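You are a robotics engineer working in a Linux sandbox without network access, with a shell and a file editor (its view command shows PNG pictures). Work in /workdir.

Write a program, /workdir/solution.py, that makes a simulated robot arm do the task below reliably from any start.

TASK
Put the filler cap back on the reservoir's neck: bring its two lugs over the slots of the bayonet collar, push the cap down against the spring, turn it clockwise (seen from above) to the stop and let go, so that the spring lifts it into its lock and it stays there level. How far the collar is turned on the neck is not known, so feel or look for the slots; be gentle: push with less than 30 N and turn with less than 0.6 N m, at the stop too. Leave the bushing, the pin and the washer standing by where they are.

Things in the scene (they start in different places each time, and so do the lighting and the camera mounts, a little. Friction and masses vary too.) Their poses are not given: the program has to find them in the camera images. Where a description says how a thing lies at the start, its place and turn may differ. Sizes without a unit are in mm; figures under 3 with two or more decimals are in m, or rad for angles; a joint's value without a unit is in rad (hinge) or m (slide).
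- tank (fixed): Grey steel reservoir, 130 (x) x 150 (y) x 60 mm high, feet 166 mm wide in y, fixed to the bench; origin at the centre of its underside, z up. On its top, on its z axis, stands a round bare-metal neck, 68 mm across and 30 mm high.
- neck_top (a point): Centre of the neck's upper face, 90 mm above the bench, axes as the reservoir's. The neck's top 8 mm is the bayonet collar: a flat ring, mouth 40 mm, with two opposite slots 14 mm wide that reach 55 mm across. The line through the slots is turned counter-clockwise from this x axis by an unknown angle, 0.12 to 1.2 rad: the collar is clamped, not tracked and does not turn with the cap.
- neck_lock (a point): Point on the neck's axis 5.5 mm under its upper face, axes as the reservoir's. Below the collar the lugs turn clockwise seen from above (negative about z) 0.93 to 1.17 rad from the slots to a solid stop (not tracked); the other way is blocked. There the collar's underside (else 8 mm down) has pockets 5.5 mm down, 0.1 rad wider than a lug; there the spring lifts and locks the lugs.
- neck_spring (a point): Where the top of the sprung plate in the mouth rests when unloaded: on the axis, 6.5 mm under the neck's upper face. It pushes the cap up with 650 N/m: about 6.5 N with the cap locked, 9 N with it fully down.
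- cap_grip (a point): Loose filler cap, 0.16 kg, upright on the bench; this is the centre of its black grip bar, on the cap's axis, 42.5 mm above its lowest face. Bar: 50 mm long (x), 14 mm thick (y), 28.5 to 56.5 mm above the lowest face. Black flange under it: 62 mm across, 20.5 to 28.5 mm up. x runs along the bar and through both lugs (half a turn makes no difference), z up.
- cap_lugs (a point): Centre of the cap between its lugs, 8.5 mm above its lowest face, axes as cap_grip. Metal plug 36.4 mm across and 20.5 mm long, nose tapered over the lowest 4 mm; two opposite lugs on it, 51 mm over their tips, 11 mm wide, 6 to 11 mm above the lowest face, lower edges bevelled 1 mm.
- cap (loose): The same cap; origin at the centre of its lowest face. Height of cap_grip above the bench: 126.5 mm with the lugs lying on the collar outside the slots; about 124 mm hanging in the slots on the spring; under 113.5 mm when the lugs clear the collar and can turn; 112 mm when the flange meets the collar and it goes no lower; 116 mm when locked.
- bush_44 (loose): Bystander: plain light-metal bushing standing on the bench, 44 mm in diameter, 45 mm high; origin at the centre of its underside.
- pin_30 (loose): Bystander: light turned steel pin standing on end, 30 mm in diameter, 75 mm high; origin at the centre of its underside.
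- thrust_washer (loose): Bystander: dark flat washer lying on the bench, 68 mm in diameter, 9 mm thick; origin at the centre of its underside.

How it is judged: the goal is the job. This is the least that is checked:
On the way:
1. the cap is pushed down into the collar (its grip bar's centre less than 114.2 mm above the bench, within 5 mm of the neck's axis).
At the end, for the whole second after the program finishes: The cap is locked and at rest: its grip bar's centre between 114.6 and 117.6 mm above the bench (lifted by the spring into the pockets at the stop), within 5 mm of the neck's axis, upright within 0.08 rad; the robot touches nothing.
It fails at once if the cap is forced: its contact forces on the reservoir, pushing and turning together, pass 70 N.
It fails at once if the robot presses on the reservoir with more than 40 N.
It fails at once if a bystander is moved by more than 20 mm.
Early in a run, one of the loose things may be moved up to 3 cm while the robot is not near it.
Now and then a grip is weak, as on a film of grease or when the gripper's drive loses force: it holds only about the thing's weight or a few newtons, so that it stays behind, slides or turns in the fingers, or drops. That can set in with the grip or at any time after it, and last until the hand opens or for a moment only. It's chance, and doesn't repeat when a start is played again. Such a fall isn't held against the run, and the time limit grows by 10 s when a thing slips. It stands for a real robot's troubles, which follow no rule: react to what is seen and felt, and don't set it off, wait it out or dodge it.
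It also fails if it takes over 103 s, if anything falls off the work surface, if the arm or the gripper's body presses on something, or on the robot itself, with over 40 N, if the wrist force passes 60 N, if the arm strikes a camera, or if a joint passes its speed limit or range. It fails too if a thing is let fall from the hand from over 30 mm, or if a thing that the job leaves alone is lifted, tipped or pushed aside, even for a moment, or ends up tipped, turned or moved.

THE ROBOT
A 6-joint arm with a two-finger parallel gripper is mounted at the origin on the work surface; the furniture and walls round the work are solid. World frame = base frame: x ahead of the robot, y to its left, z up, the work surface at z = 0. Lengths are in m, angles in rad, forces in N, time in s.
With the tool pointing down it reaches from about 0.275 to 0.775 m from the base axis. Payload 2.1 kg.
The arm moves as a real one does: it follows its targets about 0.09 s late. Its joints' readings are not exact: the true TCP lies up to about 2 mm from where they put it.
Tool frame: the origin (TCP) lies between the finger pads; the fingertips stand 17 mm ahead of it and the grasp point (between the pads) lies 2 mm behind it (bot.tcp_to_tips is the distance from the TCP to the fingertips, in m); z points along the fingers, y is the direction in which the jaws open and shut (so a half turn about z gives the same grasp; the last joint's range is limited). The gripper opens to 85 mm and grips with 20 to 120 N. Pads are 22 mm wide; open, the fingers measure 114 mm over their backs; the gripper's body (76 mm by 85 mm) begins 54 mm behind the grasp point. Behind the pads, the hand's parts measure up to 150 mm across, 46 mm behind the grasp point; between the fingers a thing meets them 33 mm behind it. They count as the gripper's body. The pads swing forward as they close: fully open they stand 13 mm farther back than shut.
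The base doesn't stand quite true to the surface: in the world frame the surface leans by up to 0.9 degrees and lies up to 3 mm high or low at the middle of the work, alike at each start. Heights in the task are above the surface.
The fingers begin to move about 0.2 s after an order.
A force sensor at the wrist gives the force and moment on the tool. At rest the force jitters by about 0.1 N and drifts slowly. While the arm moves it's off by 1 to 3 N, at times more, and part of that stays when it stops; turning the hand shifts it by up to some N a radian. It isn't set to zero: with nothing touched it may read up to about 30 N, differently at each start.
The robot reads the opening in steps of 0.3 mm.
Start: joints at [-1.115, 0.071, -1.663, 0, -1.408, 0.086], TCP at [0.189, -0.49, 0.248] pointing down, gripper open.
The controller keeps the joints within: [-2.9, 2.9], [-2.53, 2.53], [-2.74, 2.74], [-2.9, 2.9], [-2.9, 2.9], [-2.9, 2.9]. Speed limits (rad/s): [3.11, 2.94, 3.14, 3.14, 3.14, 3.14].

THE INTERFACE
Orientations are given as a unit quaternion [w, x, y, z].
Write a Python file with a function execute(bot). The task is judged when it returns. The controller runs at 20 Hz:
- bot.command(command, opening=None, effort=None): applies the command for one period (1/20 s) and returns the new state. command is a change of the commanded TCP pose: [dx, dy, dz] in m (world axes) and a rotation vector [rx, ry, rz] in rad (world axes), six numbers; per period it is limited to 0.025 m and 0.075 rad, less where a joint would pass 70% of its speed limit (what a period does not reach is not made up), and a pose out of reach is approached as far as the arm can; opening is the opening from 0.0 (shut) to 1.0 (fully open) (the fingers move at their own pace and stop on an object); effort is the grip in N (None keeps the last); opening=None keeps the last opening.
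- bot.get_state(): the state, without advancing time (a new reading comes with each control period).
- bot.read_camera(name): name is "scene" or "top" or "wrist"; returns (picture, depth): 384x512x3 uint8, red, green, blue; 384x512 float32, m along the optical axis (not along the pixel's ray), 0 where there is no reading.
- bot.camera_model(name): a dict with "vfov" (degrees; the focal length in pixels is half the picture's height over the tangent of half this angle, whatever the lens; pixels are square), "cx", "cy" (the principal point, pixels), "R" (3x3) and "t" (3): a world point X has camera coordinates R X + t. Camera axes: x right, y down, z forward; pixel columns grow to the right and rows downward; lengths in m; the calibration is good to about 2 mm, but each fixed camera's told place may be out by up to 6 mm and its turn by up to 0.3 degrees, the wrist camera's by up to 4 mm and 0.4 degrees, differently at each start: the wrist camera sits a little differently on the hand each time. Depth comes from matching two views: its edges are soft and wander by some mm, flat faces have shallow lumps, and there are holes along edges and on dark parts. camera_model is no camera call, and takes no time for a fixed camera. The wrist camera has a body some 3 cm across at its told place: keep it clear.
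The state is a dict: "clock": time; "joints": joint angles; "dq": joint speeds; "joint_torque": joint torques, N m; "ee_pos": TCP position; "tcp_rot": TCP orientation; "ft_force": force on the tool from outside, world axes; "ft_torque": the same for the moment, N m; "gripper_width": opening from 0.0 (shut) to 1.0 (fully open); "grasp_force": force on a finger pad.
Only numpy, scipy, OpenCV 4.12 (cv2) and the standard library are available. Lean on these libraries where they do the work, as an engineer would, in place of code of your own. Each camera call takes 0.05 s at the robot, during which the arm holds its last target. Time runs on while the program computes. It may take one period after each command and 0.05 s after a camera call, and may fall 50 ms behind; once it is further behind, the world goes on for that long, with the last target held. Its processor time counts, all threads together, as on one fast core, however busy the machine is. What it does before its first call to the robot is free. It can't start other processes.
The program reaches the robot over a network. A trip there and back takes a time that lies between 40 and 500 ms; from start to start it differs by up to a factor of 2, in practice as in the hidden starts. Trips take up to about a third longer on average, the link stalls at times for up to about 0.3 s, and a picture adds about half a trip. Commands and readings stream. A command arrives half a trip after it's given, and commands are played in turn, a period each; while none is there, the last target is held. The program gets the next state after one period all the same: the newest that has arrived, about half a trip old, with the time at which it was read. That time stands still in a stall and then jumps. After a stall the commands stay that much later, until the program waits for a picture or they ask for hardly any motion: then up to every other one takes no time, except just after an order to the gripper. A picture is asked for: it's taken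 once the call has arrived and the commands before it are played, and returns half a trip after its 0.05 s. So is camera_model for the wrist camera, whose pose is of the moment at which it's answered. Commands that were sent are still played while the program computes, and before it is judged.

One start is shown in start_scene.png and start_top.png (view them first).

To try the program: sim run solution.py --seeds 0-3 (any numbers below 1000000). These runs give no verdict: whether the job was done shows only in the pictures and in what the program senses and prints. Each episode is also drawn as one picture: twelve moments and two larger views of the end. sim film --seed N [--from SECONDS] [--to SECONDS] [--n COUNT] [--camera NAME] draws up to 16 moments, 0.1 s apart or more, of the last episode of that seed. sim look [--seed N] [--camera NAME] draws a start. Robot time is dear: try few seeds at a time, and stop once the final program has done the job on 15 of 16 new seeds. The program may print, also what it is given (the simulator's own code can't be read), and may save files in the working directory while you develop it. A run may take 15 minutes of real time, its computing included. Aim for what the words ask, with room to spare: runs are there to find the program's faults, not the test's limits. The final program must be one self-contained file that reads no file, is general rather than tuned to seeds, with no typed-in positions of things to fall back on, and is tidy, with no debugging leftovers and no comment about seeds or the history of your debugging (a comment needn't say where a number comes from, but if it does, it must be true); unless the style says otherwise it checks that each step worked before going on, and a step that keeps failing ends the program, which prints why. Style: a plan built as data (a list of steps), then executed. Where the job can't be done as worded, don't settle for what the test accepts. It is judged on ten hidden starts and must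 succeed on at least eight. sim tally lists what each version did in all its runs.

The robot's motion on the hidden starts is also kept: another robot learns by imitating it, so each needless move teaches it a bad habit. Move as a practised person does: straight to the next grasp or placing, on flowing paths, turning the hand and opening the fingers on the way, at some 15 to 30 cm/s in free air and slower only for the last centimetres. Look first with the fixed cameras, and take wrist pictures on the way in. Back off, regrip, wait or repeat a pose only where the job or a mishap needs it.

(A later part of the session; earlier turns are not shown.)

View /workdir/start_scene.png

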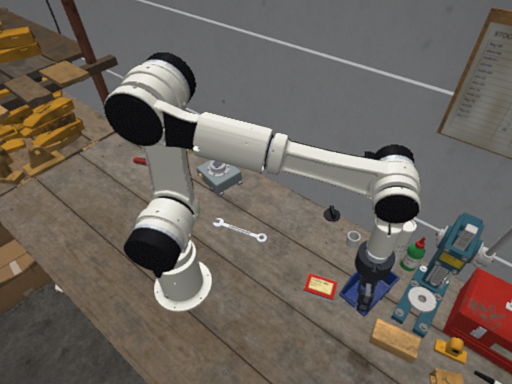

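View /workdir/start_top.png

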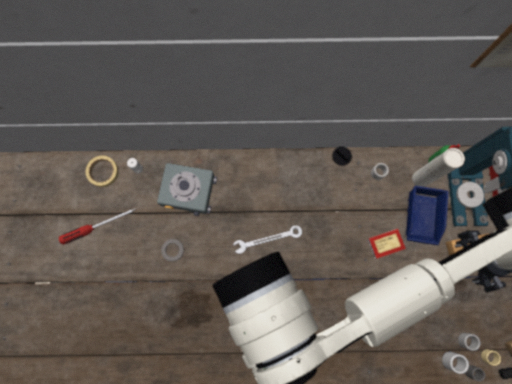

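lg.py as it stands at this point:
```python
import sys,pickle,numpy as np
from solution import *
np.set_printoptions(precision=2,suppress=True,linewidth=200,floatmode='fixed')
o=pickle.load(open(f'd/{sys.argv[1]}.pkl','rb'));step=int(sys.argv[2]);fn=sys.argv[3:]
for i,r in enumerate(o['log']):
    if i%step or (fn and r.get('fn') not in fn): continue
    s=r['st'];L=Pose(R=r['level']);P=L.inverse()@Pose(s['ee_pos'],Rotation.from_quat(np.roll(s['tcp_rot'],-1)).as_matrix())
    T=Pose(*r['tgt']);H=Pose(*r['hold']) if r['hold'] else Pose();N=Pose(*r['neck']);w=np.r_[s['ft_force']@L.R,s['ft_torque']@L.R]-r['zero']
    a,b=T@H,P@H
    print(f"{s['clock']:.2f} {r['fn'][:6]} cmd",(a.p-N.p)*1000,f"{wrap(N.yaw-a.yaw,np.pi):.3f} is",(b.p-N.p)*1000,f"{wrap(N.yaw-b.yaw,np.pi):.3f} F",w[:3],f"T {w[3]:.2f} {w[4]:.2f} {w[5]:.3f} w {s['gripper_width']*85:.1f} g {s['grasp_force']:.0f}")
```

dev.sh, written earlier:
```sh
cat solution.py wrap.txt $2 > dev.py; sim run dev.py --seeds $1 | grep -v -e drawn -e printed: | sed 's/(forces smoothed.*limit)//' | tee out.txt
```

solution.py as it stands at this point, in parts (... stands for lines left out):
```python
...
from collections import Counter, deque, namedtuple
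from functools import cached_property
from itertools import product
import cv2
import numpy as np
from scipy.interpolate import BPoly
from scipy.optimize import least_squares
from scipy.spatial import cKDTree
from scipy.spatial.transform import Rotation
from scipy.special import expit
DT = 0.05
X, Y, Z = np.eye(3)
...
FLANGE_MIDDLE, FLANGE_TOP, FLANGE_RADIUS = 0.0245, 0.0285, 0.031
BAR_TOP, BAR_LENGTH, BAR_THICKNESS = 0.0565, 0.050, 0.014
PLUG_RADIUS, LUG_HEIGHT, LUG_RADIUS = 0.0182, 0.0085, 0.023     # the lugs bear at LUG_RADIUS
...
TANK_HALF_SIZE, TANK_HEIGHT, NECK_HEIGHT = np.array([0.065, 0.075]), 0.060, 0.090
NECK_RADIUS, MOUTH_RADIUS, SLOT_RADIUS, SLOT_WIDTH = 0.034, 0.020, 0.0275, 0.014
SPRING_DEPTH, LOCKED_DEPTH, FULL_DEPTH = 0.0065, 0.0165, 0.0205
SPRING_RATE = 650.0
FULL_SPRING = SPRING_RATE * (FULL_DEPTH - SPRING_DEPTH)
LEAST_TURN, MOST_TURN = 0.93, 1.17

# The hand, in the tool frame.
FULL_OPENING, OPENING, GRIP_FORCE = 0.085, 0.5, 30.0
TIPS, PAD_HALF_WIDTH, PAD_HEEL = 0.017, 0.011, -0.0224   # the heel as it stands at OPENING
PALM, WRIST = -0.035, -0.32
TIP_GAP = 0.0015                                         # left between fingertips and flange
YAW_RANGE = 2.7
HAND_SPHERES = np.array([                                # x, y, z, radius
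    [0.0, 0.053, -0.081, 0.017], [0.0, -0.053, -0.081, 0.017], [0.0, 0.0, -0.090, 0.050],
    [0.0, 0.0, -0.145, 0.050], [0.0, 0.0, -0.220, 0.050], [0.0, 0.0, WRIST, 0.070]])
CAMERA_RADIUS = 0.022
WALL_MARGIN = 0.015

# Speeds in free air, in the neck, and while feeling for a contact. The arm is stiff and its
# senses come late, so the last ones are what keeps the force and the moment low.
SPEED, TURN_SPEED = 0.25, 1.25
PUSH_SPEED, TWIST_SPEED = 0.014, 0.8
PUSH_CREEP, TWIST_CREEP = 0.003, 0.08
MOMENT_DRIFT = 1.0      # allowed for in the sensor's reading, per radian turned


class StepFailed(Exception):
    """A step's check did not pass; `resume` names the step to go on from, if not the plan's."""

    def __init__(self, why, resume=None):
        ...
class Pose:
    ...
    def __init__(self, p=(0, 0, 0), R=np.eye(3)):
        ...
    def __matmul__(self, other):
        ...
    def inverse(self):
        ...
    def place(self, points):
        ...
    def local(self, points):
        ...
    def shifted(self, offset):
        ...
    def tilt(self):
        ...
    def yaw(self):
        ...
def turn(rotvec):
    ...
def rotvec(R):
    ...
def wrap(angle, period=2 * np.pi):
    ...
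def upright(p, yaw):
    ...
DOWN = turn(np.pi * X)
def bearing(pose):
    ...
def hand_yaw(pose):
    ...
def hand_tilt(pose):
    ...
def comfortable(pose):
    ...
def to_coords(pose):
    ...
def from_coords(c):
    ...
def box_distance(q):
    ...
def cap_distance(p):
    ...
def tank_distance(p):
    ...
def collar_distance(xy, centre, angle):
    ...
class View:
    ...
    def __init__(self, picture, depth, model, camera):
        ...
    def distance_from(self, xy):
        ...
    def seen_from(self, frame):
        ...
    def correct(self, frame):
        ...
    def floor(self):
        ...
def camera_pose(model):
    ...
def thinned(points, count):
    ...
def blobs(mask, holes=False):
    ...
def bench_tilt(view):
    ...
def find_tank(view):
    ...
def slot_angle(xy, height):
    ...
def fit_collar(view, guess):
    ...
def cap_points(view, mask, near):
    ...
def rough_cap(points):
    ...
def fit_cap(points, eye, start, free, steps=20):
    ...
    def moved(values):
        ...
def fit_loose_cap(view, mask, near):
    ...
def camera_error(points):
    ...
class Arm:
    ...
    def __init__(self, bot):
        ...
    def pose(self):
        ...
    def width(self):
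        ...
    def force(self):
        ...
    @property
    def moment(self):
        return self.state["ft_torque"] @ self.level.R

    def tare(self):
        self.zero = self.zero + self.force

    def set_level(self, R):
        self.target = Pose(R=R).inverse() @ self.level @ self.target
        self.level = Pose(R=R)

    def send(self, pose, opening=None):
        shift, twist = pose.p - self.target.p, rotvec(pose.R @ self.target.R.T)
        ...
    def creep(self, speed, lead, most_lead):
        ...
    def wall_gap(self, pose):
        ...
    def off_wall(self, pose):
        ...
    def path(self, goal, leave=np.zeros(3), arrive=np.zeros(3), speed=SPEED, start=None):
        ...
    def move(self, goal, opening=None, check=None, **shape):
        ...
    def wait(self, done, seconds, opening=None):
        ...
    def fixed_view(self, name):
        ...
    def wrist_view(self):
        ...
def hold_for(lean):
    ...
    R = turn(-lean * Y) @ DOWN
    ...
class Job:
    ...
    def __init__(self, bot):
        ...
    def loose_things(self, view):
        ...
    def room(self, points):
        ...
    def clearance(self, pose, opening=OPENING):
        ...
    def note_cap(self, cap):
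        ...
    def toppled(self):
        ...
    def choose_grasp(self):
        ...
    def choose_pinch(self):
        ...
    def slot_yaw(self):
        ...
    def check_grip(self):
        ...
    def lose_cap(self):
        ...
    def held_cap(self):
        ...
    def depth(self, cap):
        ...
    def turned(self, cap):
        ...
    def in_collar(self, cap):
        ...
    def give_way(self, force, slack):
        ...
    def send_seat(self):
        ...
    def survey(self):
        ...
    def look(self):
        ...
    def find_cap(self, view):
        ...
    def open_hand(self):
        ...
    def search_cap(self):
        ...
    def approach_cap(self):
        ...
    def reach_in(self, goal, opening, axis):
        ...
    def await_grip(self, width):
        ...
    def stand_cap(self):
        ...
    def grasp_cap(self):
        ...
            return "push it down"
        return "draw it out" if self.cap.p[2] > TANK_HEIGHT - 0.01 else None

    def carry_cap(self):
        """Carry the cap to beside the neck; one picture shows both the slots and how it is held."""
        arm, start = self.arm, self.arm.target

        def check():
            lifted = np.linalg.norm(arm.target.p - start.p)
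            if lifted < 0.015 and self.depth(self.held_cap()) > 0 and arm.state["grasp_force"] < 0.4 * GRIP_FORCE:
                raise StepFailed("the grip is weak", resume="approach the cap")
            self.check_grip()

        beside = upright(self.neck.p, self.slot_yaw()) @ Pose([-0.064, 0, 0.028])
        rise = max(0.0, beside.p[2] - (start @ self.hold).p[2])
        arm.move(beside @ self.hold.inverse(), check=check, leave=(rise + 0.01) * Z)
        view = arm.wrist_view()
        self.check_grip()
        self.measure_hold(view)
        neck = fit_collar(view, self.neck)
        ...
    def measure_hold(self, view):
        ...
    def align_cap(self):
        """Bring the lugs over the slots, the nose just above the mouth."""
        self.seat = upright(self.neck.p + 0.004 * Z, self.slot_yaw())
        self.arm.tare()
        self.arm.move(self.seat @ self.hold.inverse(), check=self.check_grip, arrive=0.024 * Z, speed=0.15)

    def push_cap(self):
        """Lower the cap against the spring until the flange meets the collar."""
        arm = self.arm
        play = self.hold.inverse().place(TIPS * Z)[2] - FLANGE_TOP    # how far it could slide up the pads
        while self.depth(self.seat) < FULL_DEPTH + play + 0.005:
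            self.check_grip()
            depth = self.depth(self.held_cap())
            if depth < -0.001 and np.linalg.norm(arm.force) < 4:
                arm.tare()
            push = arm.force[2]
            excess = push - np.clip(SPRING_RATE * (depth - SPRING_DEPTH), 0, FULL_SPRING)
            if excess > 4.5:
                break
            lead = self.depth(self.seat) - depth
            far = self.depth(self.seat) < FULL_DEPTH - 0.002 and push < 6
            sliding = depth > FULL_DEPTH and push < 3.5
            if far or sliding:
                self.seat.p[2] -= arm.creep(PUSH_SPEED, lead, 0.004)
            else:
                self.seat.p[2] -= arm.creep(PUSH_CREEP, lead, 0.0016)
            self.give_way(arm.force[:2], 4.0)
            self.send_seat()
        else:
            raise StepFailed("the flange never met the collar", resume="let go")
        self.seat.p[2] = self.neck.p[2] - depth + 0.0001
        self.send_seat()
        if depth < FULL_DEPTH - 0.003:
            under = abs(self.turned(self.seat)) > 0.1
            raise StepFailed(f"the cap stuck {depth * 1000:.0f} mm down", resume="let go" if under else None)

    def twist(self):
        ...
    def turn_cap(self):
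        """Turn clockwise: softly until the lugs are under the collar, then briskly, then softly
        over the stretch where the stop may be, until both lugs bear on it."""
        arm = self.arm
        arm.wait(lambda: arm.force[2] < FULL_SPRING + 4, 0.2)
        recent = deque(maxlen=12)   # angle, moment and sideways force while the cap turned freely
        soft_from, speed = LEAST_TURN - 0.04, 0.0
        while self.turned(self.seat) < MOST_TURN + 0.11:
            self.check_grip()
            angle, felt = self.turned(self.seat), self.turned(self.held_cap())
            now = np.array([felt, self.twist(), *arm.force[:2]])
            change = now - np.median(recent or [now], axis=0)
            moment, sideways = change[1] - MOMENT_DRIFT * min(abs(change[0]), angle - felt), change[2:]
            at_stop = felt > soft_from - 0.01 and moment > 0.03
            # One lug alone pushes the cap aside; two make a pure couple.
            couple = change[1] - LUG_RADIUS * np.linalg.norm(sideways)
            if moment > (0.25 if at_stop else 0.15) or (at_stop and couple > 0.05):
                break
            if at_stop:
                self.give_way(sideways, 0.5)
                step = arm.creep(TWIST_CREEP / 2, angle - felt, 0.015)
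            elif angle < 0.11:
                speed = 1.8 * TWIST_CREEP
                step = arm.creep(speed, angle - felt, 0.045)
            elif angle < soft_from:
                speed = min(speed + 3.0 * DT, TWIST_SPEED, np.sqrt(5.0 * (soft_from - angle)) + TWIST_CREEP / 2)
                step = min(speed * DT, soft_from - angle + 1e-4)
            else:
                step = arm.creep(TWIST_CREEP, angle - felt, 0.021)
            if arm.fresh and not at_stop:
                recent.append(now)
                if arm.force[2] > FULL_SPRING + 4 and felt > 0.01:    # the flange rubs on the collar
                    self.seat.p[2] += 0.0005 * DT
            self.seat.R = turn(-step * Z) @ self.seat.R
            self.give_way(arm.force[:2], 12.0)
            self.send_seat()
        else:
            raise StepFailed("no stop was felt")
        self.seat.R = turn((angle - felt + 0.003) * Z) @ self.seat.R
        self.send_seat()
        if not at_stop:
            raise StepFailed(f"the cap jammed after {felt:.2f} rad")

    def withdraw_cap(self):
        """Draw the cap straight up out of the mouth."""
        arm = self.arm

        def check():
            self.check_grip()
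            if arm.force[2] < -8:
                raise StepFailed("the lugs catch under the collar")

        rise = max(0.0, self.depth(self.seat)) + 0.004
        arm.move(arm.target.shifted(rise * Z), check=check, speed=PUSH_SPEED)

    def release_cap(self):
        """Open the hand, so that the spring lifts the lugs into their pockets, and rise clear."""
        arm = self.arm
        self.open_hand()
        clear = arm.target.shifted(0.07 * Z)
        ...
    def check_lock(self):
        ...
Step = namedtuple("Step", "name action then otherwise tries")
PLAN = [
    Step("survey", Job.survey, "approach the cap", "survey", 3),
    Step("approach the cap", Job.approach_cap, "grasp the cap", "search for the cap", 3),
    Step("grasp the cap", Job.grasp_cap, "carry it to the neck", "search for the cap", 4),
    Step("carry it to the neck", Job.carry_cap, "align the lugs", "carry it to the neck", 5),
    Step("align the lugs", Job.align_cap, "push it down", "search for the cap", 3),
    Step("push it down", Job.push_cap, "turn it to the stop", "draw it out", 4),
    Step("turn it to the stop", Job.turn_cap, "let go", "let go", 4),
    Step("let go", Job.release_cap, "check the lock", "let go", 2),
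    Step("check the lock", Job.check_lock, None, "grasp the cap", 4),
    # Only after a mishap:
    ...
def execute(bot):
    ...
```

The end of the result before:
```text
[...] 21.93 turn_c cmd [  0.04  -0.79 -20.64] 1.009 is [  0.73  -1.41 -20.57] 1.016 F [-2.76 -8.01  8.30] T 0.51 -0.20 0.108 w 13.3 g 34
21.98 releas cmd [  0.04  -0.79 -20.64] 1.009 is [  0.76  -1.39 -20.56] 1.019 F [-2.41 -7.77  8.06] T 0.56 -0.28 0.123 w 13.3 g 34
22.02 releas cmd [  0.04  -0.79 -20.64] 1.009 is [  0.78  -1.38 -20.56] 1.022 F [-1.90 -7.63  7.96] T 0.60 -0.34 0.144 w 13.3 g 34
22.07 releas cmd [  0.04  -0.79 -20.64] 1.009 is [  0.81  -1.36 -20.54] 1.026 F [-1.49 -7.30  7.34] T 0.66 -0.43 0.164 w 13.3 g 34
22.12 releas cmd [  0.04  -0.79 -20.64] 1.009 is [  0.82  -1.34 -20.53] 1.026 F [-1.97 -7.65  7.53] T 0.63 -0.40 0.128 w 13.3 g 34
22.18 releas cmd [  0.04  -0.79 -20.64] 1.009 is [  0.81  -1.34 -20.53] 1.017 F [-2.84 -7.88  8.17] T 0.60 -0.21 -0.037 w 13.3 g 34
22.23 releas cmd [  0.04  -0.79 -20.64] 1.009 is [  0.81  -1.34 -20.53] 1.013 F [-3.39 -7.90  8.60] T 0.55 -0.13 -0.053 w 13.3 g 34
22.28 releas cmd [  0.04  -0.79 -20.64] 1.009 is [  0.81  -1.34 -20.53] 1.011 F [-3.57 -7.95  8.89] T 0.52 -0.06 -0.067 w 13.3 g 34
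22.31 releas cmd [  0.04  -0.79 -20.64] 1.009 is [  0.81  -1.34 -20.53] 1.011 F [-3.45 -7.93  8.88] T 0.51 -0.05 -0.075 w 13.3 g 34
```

```bash
cd /workdir; python3 - <<'E'
s=open('solution.py').read()
def rep(a,b):
    global s
    assert s.count(a)==1,a
    s=s.replace(a,b)
rep("MOMENT_DRIFT * min(abs(change[0]), angle - felt)","MOMENT_DRIFT * abs(change[0])")
rep("couple = change[1] - LUG_RADIUS","couple = moment - LUG_RADIUS")
rep("(at_stop and couple > 0.05)","(at_stop and couple > 0.04)")
rep("and moment > 0.03","and moment > 0.025")
rep("MOMENT_DRIFT = 1.0","MOMENT_DRIFT = 1.2")
rep("TIP_GAP = 0.0015","TIP_GAP = 0.002 ")
rep('''        self.arm.tare()
        self.arm.move(self.seat @ self.hold.inverse(), check=self.check_grip, arrive=0.024 * Z, speed=0.15)
''','''
        def check():
            self.check_grip()
            self.arm.follow_drift()

        self.arm.tare()
        self.arm.move(self.seat @ self.hold.inverse(), check=check, arrive=0.024 * Z, speed=0.15)
''')
rep('''            if depth < -0.001 and np.linalg.norm(arm.force) < 4:
                arm.tare()
''','''            if depth < -0.001:
                arm.follow_drift()
''')
rep('''    def set_level''','''    def follow_drift(self):
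        """In free air, keep the force's zero up to date, but let a sudden contact show."""
        if np.linalg.norm(self.force) < 6:
            self.zero = self.zero + 0.5 * self.force

    def set_level''')
rep('''                recent.append(now)
''','''                recent.append(now)
                self.seat.p[:2] += (centre - self.held_cap().p[:2]) * DT    # make up for the arm's sag
''')
rep("soft_from, speed = LEAST_TURN - 0.04, 0.0","soft_from, speed, centre = LEAST_TURN - 0.04, 0.0, self.seat.p[:2].copy()")
open('solution.py','w').write(s)
w=open('wrap.txt').read()
i=w.index("max(tw[it[-1]-25");j=w.index("),'slide'")
w=w[:i]+"max(tw[it[-1]-12:it[-1]+10])-np.min(tw[max(it[0],it[-1]-16):it[-1]])"+w[j:]
open('wrap.txt','w').write(w)
E
sh dev.sh 12; sh dev.sh 30-37
```

```text
seed 12: ran (18.66 s, 0.07 s of it while the program computed)
  peaks : {'wrist_N': 18.13, 'joint_speed': 0.28}
    The cap is locked: 16.5 mm down, turned 1.00 rad, tilted 0.006 rad.
    log 23712a09 mount [-0.0016 -0.0007  0.0034] lean -0.0011460772553554396 neck [0.444  0.1939 0.0885] cap [0.4435 0.1936 0.072 ] wall 0.61930954
    peak push 19.5 lateral 5.2 twist 0.16 slide [-0.0044  0.      2.1574] mingrip 33.732300996780396
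    appro@0.4 grasp@3.5 carry@5.0 align@7.7 push_@8.7 turn_@11.6 relea@15.6 check@16.9
1 run
seed 30: ran (17.87 s, 0.06 s of it while the program computed)
  peaks : {'wrist_N': 19.91, 'joint_speed': 0.28}
    The cap is locked: 16.4 mm down, turned 1.02 rad, tilted 0.005 rad.
    log 13f65c0e mount [ 0.0024 -0.001  -0.001 ] lean 0.00833393357961862 neck [0.4295 0.0433 0.0905] cap [0.4293 0.0433 0.0741] wall 0.616668
    peak push 19.9 lateral 7.5 twist 0.17 slide [-0.2165  0.      2.537 ] mingrip 31.455071568489075
    appro@0.4 grasp@3.3 carry@4.7 align@6.7 push_@7.7 turn_@10.5 relea@14.8 check@16.2
seed 31: ran (18.34 s, 0.15 s of it while the program computed)
  peaks : {'wrist_N': 21.87, 'joint_speed': 0.25}
    The cap is locked: 16.5 mm down, turned 1.11 rad, tilted 0.009 rad.
    log 5d8525b7 mount [-0.0023 -0.0039  0.0019] lean -0.005348319960887376 neck [ 0.4411 -0.0401  0.0887] cap [ 0.4399 -0.041   0.0723] wall 0.6251316
    peak push 22.2 lateral 7.5 twist 0.37 slide [-0.5797 -0.      2.5345] mingrip 34.0277624130249
    appro@0.4 grasp@2.6 carry@4.0 align@6.0 push_@7.0 turn_@9.9 relea@15.4 check@16.7
seed 32: ran (19.85 s, 0.11 s of it while the program computed)
  peaks : {'wrist_N': 19.87, 'joint_speed': 0.39}
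    The cap is locked: 16.7 mm down, turned 1.09 rad, tilted 0.007 rad.
    log 251c311c mount [-0.0008 -0.0004  0.0032] lean 0.001677280296075371 neck [0.4906 0.2288 0.0891] cap [0.4898 0.2285 0.0725] wall 0.62089765
    peak push 19.8 lateral 8.2 twist 0.37 slide [-1.0998 -0.      2.957 ] mingrip 31.387910842895508
    appro@0.4 grasp@3.2 carry@4.7 align@7.2 push_@8.2 turn_@11.5 relea@16.8 check@18.1
seed 33: ran (17.97 s, 0.18 s of it while the program computed)
  peaks : {'wrist_N': 18.87, 'joint_speed': 0.26}
    The cap is locked: 16.5 mm down, turned 1.02 rad, tilted 0.004 rad.
    log 058c996a mount [-0.0035 -0.0012 -0.0001] lean 0.004266043545465805 neck [0.4073 0.1495 0.0905] cap [0.4066 0.1492 0.0741] wall 0.6212212
    peak push 20.2 lateral 6.4 twist 0.16 slide [0.2587 0.     2.9081] mingrip 31.058818101882935
    appro@0.4 grasp@2.7 carry@4.2 align@6.6 push_@7.7 turn_@10.7 relea@15.0 check@16.3
seed 34: ran (18.62 s, 0.24 s of it while the program computed)
  peaks : {'wrist_N': 17.32, 'joint_speed': 0.3}
    The cap is locked: 16.4 mm down, turned 0.96 rad, tilted 0.010 rad.
    log 84a07aae mount [0.0024 0.0008 0.0014] lean 0.00221587508820127 neck [0.4388 0.1016 0.0889] cap [0.4374 0.1006 0.0726] wall 0.616841
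    peak push 19.1 lateral 4.9 twist 0.32 slide [ 0.4444 -0.      2.6916] mingrip 25.027107033674838
    appro@0.4 grasp@3.2 carry@4.7 align@7.3 push_@8.3 turn_@11.7 relea@15.6 check@16.9
seed 35: ran (18.62 s, 0.05 s of it while the program computed)
  peaks : {'wrist_N': 17.21, 'joint_speed': 0.32}
    The cap is locked: 16.3 mm down, turned 0.96 rad, tilted 0.003 rad.
    log 33ad5fc0 mount [ 0.0028 -0.0018 -0.0022] lean -0.006312892577557726 neck [0.4632 0.034  0.0904] cap [0.4627 0.0334 0.074 ] wall 0.62012064
    peak push 18.9 lateral 5.7 twist 0.29 slide [-0.3581  0.      2.2677] mingrip 32.61692941188812
    appro@0.4 grasp@3.8 carry@5.2 align@7.3 push_@8.3 turn_@11.3 relea@15.6 check@16.9
seed 36: ran (21.14 s, 0.23 s of it while the program computed)
  peaks : {'wrist_N': 20.26, 'joint_speed': 0.25}
    The cap is locked: 16.4 mm down, turned 1.15 rad, tilted 0.009 rad.
    log 4840b619 mount [-0.0002 -0.0023 -0.0016] lean 0.00602427685586422 neck [0.4159 0.1155 0.0901] cap [0.4149 0.1149 0.0737] wall 0.6206731
    peak push 20.2 lateral 7.9 twist 0.19 slide [ 0.6964 -0.      2.8486] mingrip 30.55119216442108
    appro@0.4 grasp@3.1 carry@4.5 align@6.9 push_@7.9 turn_@11.0 relea@18.0 check@19.4
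seed 37: ran (29.01 s, 0.21 s of it while the program computed)
  peaks : {'wrist_N': 19.3, 'joint_speed': 0.29}
    Step 'push it down' failed at 11.1 s: the cap stuck 17 mm down.
    The cap is locked: 16.6 mm down, turned 1.18 rad, tilted 0.014 rad.
    log 37bfc251 mount [ 0.001   0.0003 -0.0015] lean 0.008622365745986552 neck [0.4312 0.1692 0.0904] cap [0.4312 0.1679 0.0738] wall 0.62552774
    peak push 20.4 lateral 5.7 twist 0.32 slide [-0.485  -0.      6.1504] mingrip 13.973790854215622
    appro@0.5 grasp@3.2 carry@4.6 align@7.5 push_@8.4 withd@11.1 carry@13.2 align@14.4 push_@15.4 turn_@18.3 relea@25.8 check@27.2
8 run
```

```bash
cd /workdir; for n in 13f65c0e 058c996a 4840b619; do python3 lg.py $n 1 turn_cap release_cap| grep -B9 -A7 -m1 releas| cut -c1-150; echo; done; python3 lg.py 37bfc251 2 align_cap push_cap | head -40| cut -c1-150
```

```text
14.38 turn_c cmd [ -0.66   0.14 -20.36] 1.011 is [  0.27   0.02 -20.14] 0.992 F [-0.38  2.69  8.27] T 0.98 -0.34 -0.247 w 13.3 g 33
14.40 turn_c cmd [ -0.67   0.13 -20.36] 1.015 is [  0.27   0.02 -20.14] 0.993 F [-0.47  2.57  8.14] T 0.97 -0.35 -0.252 w 13.3 g 33
14.47 turn_c cmd [ -0.68   0.13 -20.36] 1.017 is [  0.28   0.02 -20.11] 0.999 F [-0.17  2.66  8.35] T 0.98 -0.37 -0.247 w 13.3 g 33
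14.52 turn_c cmd [ -0.70   0.13 -20.36] 1.021 is [  0.28   0.01 -20.11] 1.002 F [0.01 2.97 8.29] T 0.99 -0.46 -0.251 w 13.3 g 33
14.57 turn_c cmd [ -0.71   0.13 -20.36] 1.025 is [  0.27   0.01 -20.09] 1.006 F [0.14 2.95 8.44] T 0.99 -0.47 -0.245 w 13.3 g 33
14.62 turn_c cmd [ -0.73   0.13 -20.36] 1.029 is [  0.25   0.01 -20.10] 1.010 F [0.32 2.69 8.37] T 0.97 -0.48 -0.209 w 13.3 g 33
14.67 turn_c cmd [ -0.74   0.13 -20.36] 1.033 is [  0.23  -0.01 -20.10] 1.013 F [0.38 2.56 8.53] T 0.92 -0.48 -0.175 w 13.3 g 33
14.70 turn_c cmd [ -0.73   0.13 -20.36] 1.033 is [  0.23  -0.03 -20.10] 1.015 F [0.18 2.37 8.50] T 0.88 -0.47 -0.154 w 13.3 g 33
14.77 turn_c cmd [ -0.73   0.13 -20.36] 1.012 is [  0.20  -0.06 -20.10] 1.020 F [-0.05  2.17  8.34] T 0.77 -0.44 -0.111 w 13.3 g 33
14.82 releas cmd [ -0.73   0.13 -20.36] 1.012 is [  0.15  -0.10 -20.11] 1.025 F [-0.43  1.69  8.63] T 0.67 -0.39 -0.085 w 13.3 g 33
14.88 releas cmd [ -0.73   0.13 -20.36] 1.012 is [  0.14  -0.13 -20.12] 1.028 F [-0.83  1.29  8.97] T 0.59 -0.33 -0.081 w 13.3 g 33
14.92 releas cmd [ -0.73   0.13 -20.36] 1.012 is [  0.13  -0.15 -20.12] 1.028 F [-0.46  1.46  8.72] T 0.67 -0.37 -0.111 w 13.3 g 33
14.97 releas cmd [ -0.73   0.13 -20.36] 1.012 is [  0.14  -0.15 -20.11] 1.020 F [-0.31  1.18  8.53] T 0.60 -0.33 -0.286 w 13.3 g 33
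15.02 releas cmd [ -0.73   0.13 -20.36] 1.012 is [  0.13  -0.15 -20.12] 1.015 F [-0.25  1.24  8.18] T 0.60 -0.31 -0.357 w 13.3 g 33
15.07 releas cmd [ -0.73   0.13 -20.36] 1.012 is [  0.12  -0.14 -20.12] 1.013 F [-0.64  1.17  8.14] T 0.58 -0.29 -0.362 w 13.3 g 33
15.12 releas cmd [ -0.73   0.13 -20.36] 1.012 is [  0.12  -0.14 -20.12] 1.012 F [-0.40  1.06  7.25] T 0.59 -0.27 -0.337 w 13.8 g 7
15.17 releas cmd [ -0.73   0.13 -20.36] 1.012 is [  0.07  -0.14 -20.17] 1.011 F [-0.36  1.82  6.50] T 0.79 -0.28 -0.312 w 19.1 g 3

14.58 turn_c cmd [ -0.77  -0.51 -20.58] 1.024 is [  0.06   0.02 -20.33] 1.006 F [1.75 2.16 8.77] T -0.04 -0.30 0.048 w 13.3 g 32
14.63 turn_c cmd [ -0.77  -0.52 -20.58] 1.028 is [  0.04   0.00 -20.34] 1.010 F [1.93 2.04 8.61] T -0.05 -0.30 0.048 w 13.3 g 32
14.68 turn_c cmd [ -0.78  -0.52 -20.58] 1.032 is [  0.05  -0.00 -20.34] 1.014 F [1.80 2.25 8.86] T -0.05 -0.30 0.045 w 13.3 g 32
14.73 turn_c cmd [ -0.78  -0.52 -20.58] 1.036 is [  0.03  -0.01 -20.34] 1.018 F [1.81 2.11 8.93] T -0.05 -0.30 0.054 w 13.3 g 32
14.78 turn_c cmd [ -0.78  -0.52 -20.58] 1.040 is [  0.03  -0.01 -20.35] 1.022 F [1.85 2.25 8.69] T -0.06 -0.29 0.048 w 13.3 g 32
14.83 turn_c cmd [ -0.78  -0.52 -20.58] 1.044 is [  0.02  -0.02 -20.34] 1.026 F [1.53 2.08 8.64] T -0.08 -0.26 0.073 w 13.3 g 32
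14.87 turn_c cmd [ -0.78  -0.51 -20.58] 1.048 is [  0.01  -0.03 -20.35] 1.028 F [1.43 1.96 8.75] T -0.11 -0.23 0.101 w 13.3 g 32
14.93 turn_c cmd [ -0.78  -0.51 -20.58] 1.051 is [ -0.03  -0.06 -20.37] 1.033 F [1.05 1.15 9.36] T -0.19 -0.11 0.148 w 13.3 g 32
14.98 turn_c cmd [ -0.78  -0.51 -20.58] 1.030 is [ -0.07  -0.07 -20.39] 1.037 F [0.05 0.82 9.75] T -0.26 0.02 0.167 w 13.3 g 32
15.03 releas cmd [ -0.78  -0.51 -20.58] 1.030 is [ -0.11  -0.10 -20.42] 1.041 F [-0.38  0.33 10.48] T -0.32 0.15 0.189 w 13.3 g 33
15.08 releas cmd [ -0.78  -0.51 -20.58] 1.030 is [ -0.14  -0.12 -20.43] 1.044 F [-0.86  0.58 10.90] T -0.36 0.24 0.199 w 13.3 g 33
15.13 releas cmd [ -0.78  -0.51 -20.58] 1.030 is [ -0.14  -0.11 -20.44] 1.040 F [-0.70  0.79 10.91] T -0.29 0.19 0.078 w 13.3 g 33
15.18 releas cmd [ -0.78  -0.51 -20.58] 1.030 is [ -0.16  -0.12 -20.45] 1.034 F [-0.80  1.06  9.30] T -0.27 0.20 -0.017 w 13.3 g 32
15.23 releas cmd [ -0.78  -0.51 -20.58] 1.030 is [ -0.17  -0.10 -20.47] 1.031 F [-0.31  1.34  9.05] T -0.25 0.11 -0.038 w 13.3 g 32
15.28 releas cmd [ -0.78  -0.51 -20.58] 1.030 is [ -0.17  -0.10 -20.47] 1.030 F [-0.24  1.47  9.18] T -0.24 0.10 -0.032 w 13.3 g 32
15.33 releas cmd [ -0.78  -0.51 -20.58] 1.030 is [ -0.19  -0.07 -20.47] 1.029 F [2.18 3.10 9.09] T 0.05 -0.16 -0.005 w 16.9 g 3
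15.38 releas cmd [ -0.78  -0.51 -20.58] 1.030 is [ -0.24  -0.03 -20.51] 1.029 F [0.84 2.60 7.81] T 0.04 -0.08 -0.002 w 22.9 g 3

17.58 turn_c cmd [ -0.93  -0.01 -20.45] 1.144 is [ -0.16  -0.02 -20.20] 1.124 F [-0.13 -1.95  8.32] T -0.11 -0.20 0.142 w 13.3 g 32
17.63 turn_c cmd [ -0.92  -0.01 -20.45] 1.147 is [ -0.17  -0.03 -20.21] 1.127 F [-0.06 -1.64  8.46] T -0.10 -0.19 0.140 w 13.3 g 32
17.68 turn_c cmd [ -0.91  -0.00 -20.45] 1.150 is [ -0.17  -0.03 -20.21] 1.130 F [-0.03 -1.91  8.60] T -0.10 -0.19 0.142 w 13.3 g 32
17.73 turn_c cmd [ -0.90  -0.00 -20.45] 1.153 is [ -0.16  -0.02 -20.21] 1.133 F [-0.03 -1.78  8.62] T -0.10 -0.20 0.139 w 13.3 g 32
17.78 turn_c cmd [ -0.90  -0.00 -20.45] 1.156 is [ -0.17  -0.02 -20.21] 1.135 F [-0.11 -1.86  8.42] T -0.11 -0.17 0.161 w 13.3 g 32
17.83 turn_c cmd [ -0.89  -0.00 -20.45] 1.159 is [ -0.18  -0.03 -20.22] 1.138 F [-0.55 -2.02  8.48] T -0.13 -0.10 0.193 w 13.3 g 32
17.88 turn_c cmd [ -0.89  -0.00 -20.45] 1.159 is [ -0.18  -0.03 -20.21] 1.141 F [-0.84 -2.11  8.57] T -0.17 -0.03 0.224 w 13.3 g 32
17.93 turn_c cmd [ -0.89  -0.00 -20.45] 1.160 is [ -0.19  -0.05 -20.23] 1.144 F [-1.34 -2.47  8.99] T -0.20 0.03 0.255 w 13.3 g 32
17.98 turn_c cmd [ -0.89  -0.00 -20.45] 1.141 is [ -0.21  -0.06 -20.24] 1.147 F [-1.71 -2.51  9.03] T -0.23 0.09 0.280 w 13.3 g 32
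18.03 releas cmd [ -0.89  -0.00 -20.45] 1.141 is [ -0.23  -0.08 -20.26] 1.150 F [-2.09 -2.84  9.25] T -0.28 0.19 0.307 w 13.3 g 32
18.08 releas cmd [ -0.89  -0.00 -20.45] 1.141 is [ -0.25  -0.09 -20.27] 1.153 F [-2.55 -3.26  9.74] T -0.33 0.29 0.326 w 13.3 g 32
18.13 releas cmd [ -0.89  -0.00 -20.45] 1.141 is [ -0.27  -0.11 -20.29] 1.155 F [-3.01 -3.47  9.78] T -0.36 0.37 0.328 w 13.3 g 32
18.18 releas cmd [ -0.89  -0.00 -20.45] 1.141 is [ -0.28  -0.11 -20.30] 1.154 F [-2.72 -3.19  9.94] T -0.32 0.33 0.289 w 13.3 g 32
18.23 releas cmd [ -0.89  -0.00 -20.45] 1.141 is [ -0.28  -0.11 -20.30] 1.147 F [-2.63 -3.01  9.91] T -0.33 0.35 0.144 w 13.3 g 32
18.28 releas cmd [ -0.89  -0.00 -20.45] 1.141 is [ -0.29  -0.11 -20.31] 1.143 F [-2.53 -2.80  8.88] T -0.27 0.34 0.082 w 13.3 g 32
18.33 releas cmd [ -0.89  -0.00 -20.45] 1.141 is [ -0.29  -0.10 -20.30] 1.142 F [-2.19 -2.89  8.64] T -0.31 0.28 0.056 w 13.3 g 32
18.38 releas cmd [ -0.89  -0.00 -20.45] 1.141 is [ -0.30  -0.08 -20.32] 1.141 F [-1.59 -2.60  7.09] T -0.15 0.29 0.112 w 13.8 g 7

7.52 align_ cmd [-50.89 -18.74  27.07] 0.111 is [-51.23 -19.28  27.56] 0.113 F [-0.02 -0.06 -0.06] T 0.45 0.20 -0.096 w 13.3 g 34
7.62 align_ cmd [-48.22 -17.76  27.04] 0.106 is [-51.20 -19.30  27.44] 0.113 F [-0.16  0.08 -0.06] T 0.46 0.20 -0.096 w 13.3 g 34
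7.72 align_ cmd [-41.51 -15.29  26.72] 0.091 is [-51.03 -19.24  27.40] 0.113 F [-0.20 -0.14  0.07] T 0.45 0.21 -0.105 w 13.3 g 34
7.82 align_ cmd [-30.80 -11.34  25.49] 0.067 is [-49.57 -18.50  27.60] 0.109 F [-0.15 -0.22 -0.23] T 0.44 0.23 -0.100 w 13.3 g 34
7.90 align_ cmd [-18.18  -6.70  22.52] 0.040 is [-45.90 -16.91  27.79] 0.100 F [-0.15  0.49  0.47] T 0.44 0.25 -0.095 w 13.3 g 34
8.03 align_ cmd [-7.17 -2.64 17.10] 0.016 is [-34.98 -12.84  27.00] 0.076 F [1.26 0.23 0.19] T 0.44 0.24 -0.079 w 13.3 g 34
8.12 align_ cmd [-1.29 -0.47 10.12] 0.003 is [-24.11  -8.90  24.76] 0.053 F [0.26 0.83 0.28] T 0.46 0.23 -0.075 w 13.3 g 34
8.21 align_ cmd [-0.08 -0.03  5.44] 0.000 is [-13.00  -4.92  20.56] 0.030 F [-0.41 -0.75  0.14] T 0.47 0.19 -0.067 w 13.3 g 34
8.32 align_ cmd [-0.00 -0.00  4.08] 0.000 is [-3.65 -1.63 12.93] 0.010 F [ 0.51 -0.09 -0.26] T 0.46 0.17 -0.057 w 13.6 g 14
8.41 push_c cmd [0.00 0.00 3.93] 0.000 is [-1.15 -0.83  6.93] 0.003 F [-0.91 -0.92 -0.50] T 0.43 0.25 -0.061 w 13.1 g 36
8.52 push_c cmd [0.00 0.00 2.53] 0.000 is [ 0.19 -0.21  4.95] 0.000 F [ 0.33 -0.14  0.52] T 0.45 0.21 -0.059 w 13.1 g 36
8.60 push_c cmd [0.00 0.00 1.13] 0.000 is [ 0.34 -0.13  4.64] 0.000 F [-0.03 -0.02  0.03] T 0.45 0.23 -0.056 w 13.1 g 36
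8.72 push_c cmd [ 0.00  0.00 -0.02] 0.000 is [ 0.56 -0.03  4.27] -0.000 F [-0.26  0.18  0.01] T 0.44 0.23 -0.057 w 13.1 g 36
8.82 push_c cmd [ 0.00  0.00 -0.72] 0.000 is [ 0.62 -0.02  3.12] -0.000 F [ 0.31 -0.00 -0.04] T 0.45 0.23 -0.051 w 13.1 g 36
8.93 push_c cmd [ 0.00  0.00 -1.94] 0.000 is [ 0.41 -0.13  1.40] -0.000 F [-0.14 -0.11  0.13] T 0.45 0.23 -0.058 w 13.1 g 36
9.03 push_c cmd [ 0.00  0.00 -3.34] 0.000 is [ 0.24 -0.24  0.13] 0.000 F [ 0.21  0.16 -0.22] T 0.45 0.23 -0.056 w 13.1 g 36
9.12 push_c cmd [ 0.00  0.00 -4.69] 0.000 is [ 0.27 -0.23 -0.80] 0.000 F [ 0.15  0.43 -0.26] T 0.45 0.23 -0.051 w 13.1 g 36
9.22 push_c cmd [ 0.00  0.00 -5.65] 0.000 is [ 0.25 -0.27 -2.14] 0.000 F [ 0.03  0.03 -0.09] T 0.45 0.23 -0.050 w 13.1 g 36
9.32 push_c cmd [ 0.00  0.00 -7.05] 0.000 is [ 0.18 -0.30 -3.63] 0.000 F [-0.06  0.22  0.19] T 0.46 0.22 -0.054 w 13.1 g 36
9.42 push_c cmd [ 0.00  0.00 -8.45] 0.000 is [ 0.19 -0.31 -4.84] 0.000 F [-0.03  0.60  0.75] T 0.51 0.24 -0.063 w 13.1 g 36
9.52 push_c cmd [ 0.00  0.00 -9.69] 0.000 is [ 0.22 -0.31 -5.88] 0.000 F [-0.76  0.60  1.57] T 0.51 0.37 -0.064 w 13.1 g 37
9.62 push_c cmd [  0.00   0.00 -10.90] 0.000 is [ 0.24 -0.30 -7.22] 0.000 F [-0.34  0.19  2.41] T 0.46 0.37 -0.053 w 13.1 g 37
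9.72 push_c cmd [  0.00   0.00 -12.24] 0.000 is [ 0.22 -0.27 -8.71] -0.000 F [-0.38  0.13  3.47] T 0.38 0.35 -0.060 w 13.1 g 37
9.82 push_c cmd [  0.00   0.00 -13.57] 0.000 is [ 0.24 -0.26 -9.78] -0.000 F [-0.42 -0.33  4.16] T 0.31 0.37 -0.059 w 13.1 g 37
9.93 push_c cmd [  0.00   0.00 -14.67] 0.000 is [  0.25  -0.25 -11.12] -0.000 F [-0.38 -0.52  4.96] T 0.24 0.40 -0.058 w 13.1 g 37
10.03 push_c cmd [  0.00   0.00 -16.03] 0.000 is [  0.25  -0.24 -12.48] -0.000 F [-0.54 -0.65  6.03] T 0.21 0.39 -0.064 w 13.1 g 37
10.12 push_c cmd [  0.00   0.00 -16.06] 0.000 is [  0.26  -0.24 -13.72] -0.000 F [-0.55 -0.63  6.83] T 0.19 0.41 -0.052 w 13.1 g 37
10.21 push_c cmd [  0.00   0.00 -16.09] 0.000 is [  0.27  -0.22 -14.69] -0.000 F [-0.59 -0.93  7.50] T 0.15 0.45 -0.053 w 13.1 g 37
10.32 push_c cmd [  0.00   0.00 -16.39] 0.000 is [  0.26  -0.24 -15.58] -0.000 F [-0.18 -0.56  7.73] T 0.19 0.39 -0.047 w 13.1 g 37
10.43 push_c cmd [  0.00   0.00 -16.69] 0.000 is [  0.27  -0.23 -15.63] -0.000 F [-0.53 -0.78  7.89] T 0.16 0.46 -0.052 w 13.1 g 37
10.50 push_c cmd [  0.00   0.00 -16.99] 0.000 is [  0.28  -0.22 -15.68] -0.000 F [-0.58 -0.71  7.97] T 0.15 0.50 -0.052 w 13.1 g 37
10.62 push_c cmd [  0.00   0.00 -17.29] 0.000 is [  0.28  -0.23 -15.98] -0.000 F [-0.69 -0.90  8.14] T 0.16 0.51 -0.055 w 13.1 g 37
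10.71 push_c cmd [  0.00   0.00 -17.59] 0.000 is [  0.27  -0.23 -16.26] -0.000 F [-0.72 -0.81  8.26] T 0.17 0.51 -0.053 w 13.1 g 37
10.82 push_c cmd [  0.00   0.00 -17.89] 0.000 is [  0.28  -0.23 -16.57] -0.000 F [-1.05 -0.81  8.15] T 0.18 0.54 -0.051 w 13.1 g 37
10.92 push_c cmd [  0.00   0.00 -18.19] 0.000 is [  0.29  -0.23 -16.85] -0.000 F [-1.13 -0.73  8.31] T 0.20 0.56 -0.054 w 13.1 g 37
11.02 push_c cmd [  0.00   0.00 -18.49] 0.000 is [  0.31  -0.21 -17.10] -0.000 F [-1.52 -0.53 11.07] T 0.21 0.66 -0.067 w 13.1 g 38
11.11 push_c cmd [  0.00   0.00 -17.02] 0.000 is [  0.32  -0.19 -17.14] -0.000 F [-2.17 -1.36 13.80] T 0.01 0.79 -0.074 w 13.1 g 38
14.43 align_ cmd [-55.15 -29.15  24.40] -0.005 is [-54.85 -29.21  24.66] -0.005 F [-0.05  0.17 -0.19] T 0.44 0.23 -0.050 w 13.1 g 36
14.52 align_ cmd [-53.96 -28.52  24.43] -0.005 is [-55.02 -29.30  24.47] -0.005 F [-0.11  0.14 -0.03] T 0.45 0.22 -0.049 w 13.1 g 36
14.62 align_ cmd [-49.69 -26.26  24.46] -0.004 is [-55.10 -29.35  24.39] -0.005 F [-0.06 -0.05 -0.17] T 0.44 0.22 -0.052 w 13.1 g 36
Exception ignored on flushing sys.stdout:
BrokenPipeError: [Errno 32] Broken pipe
```

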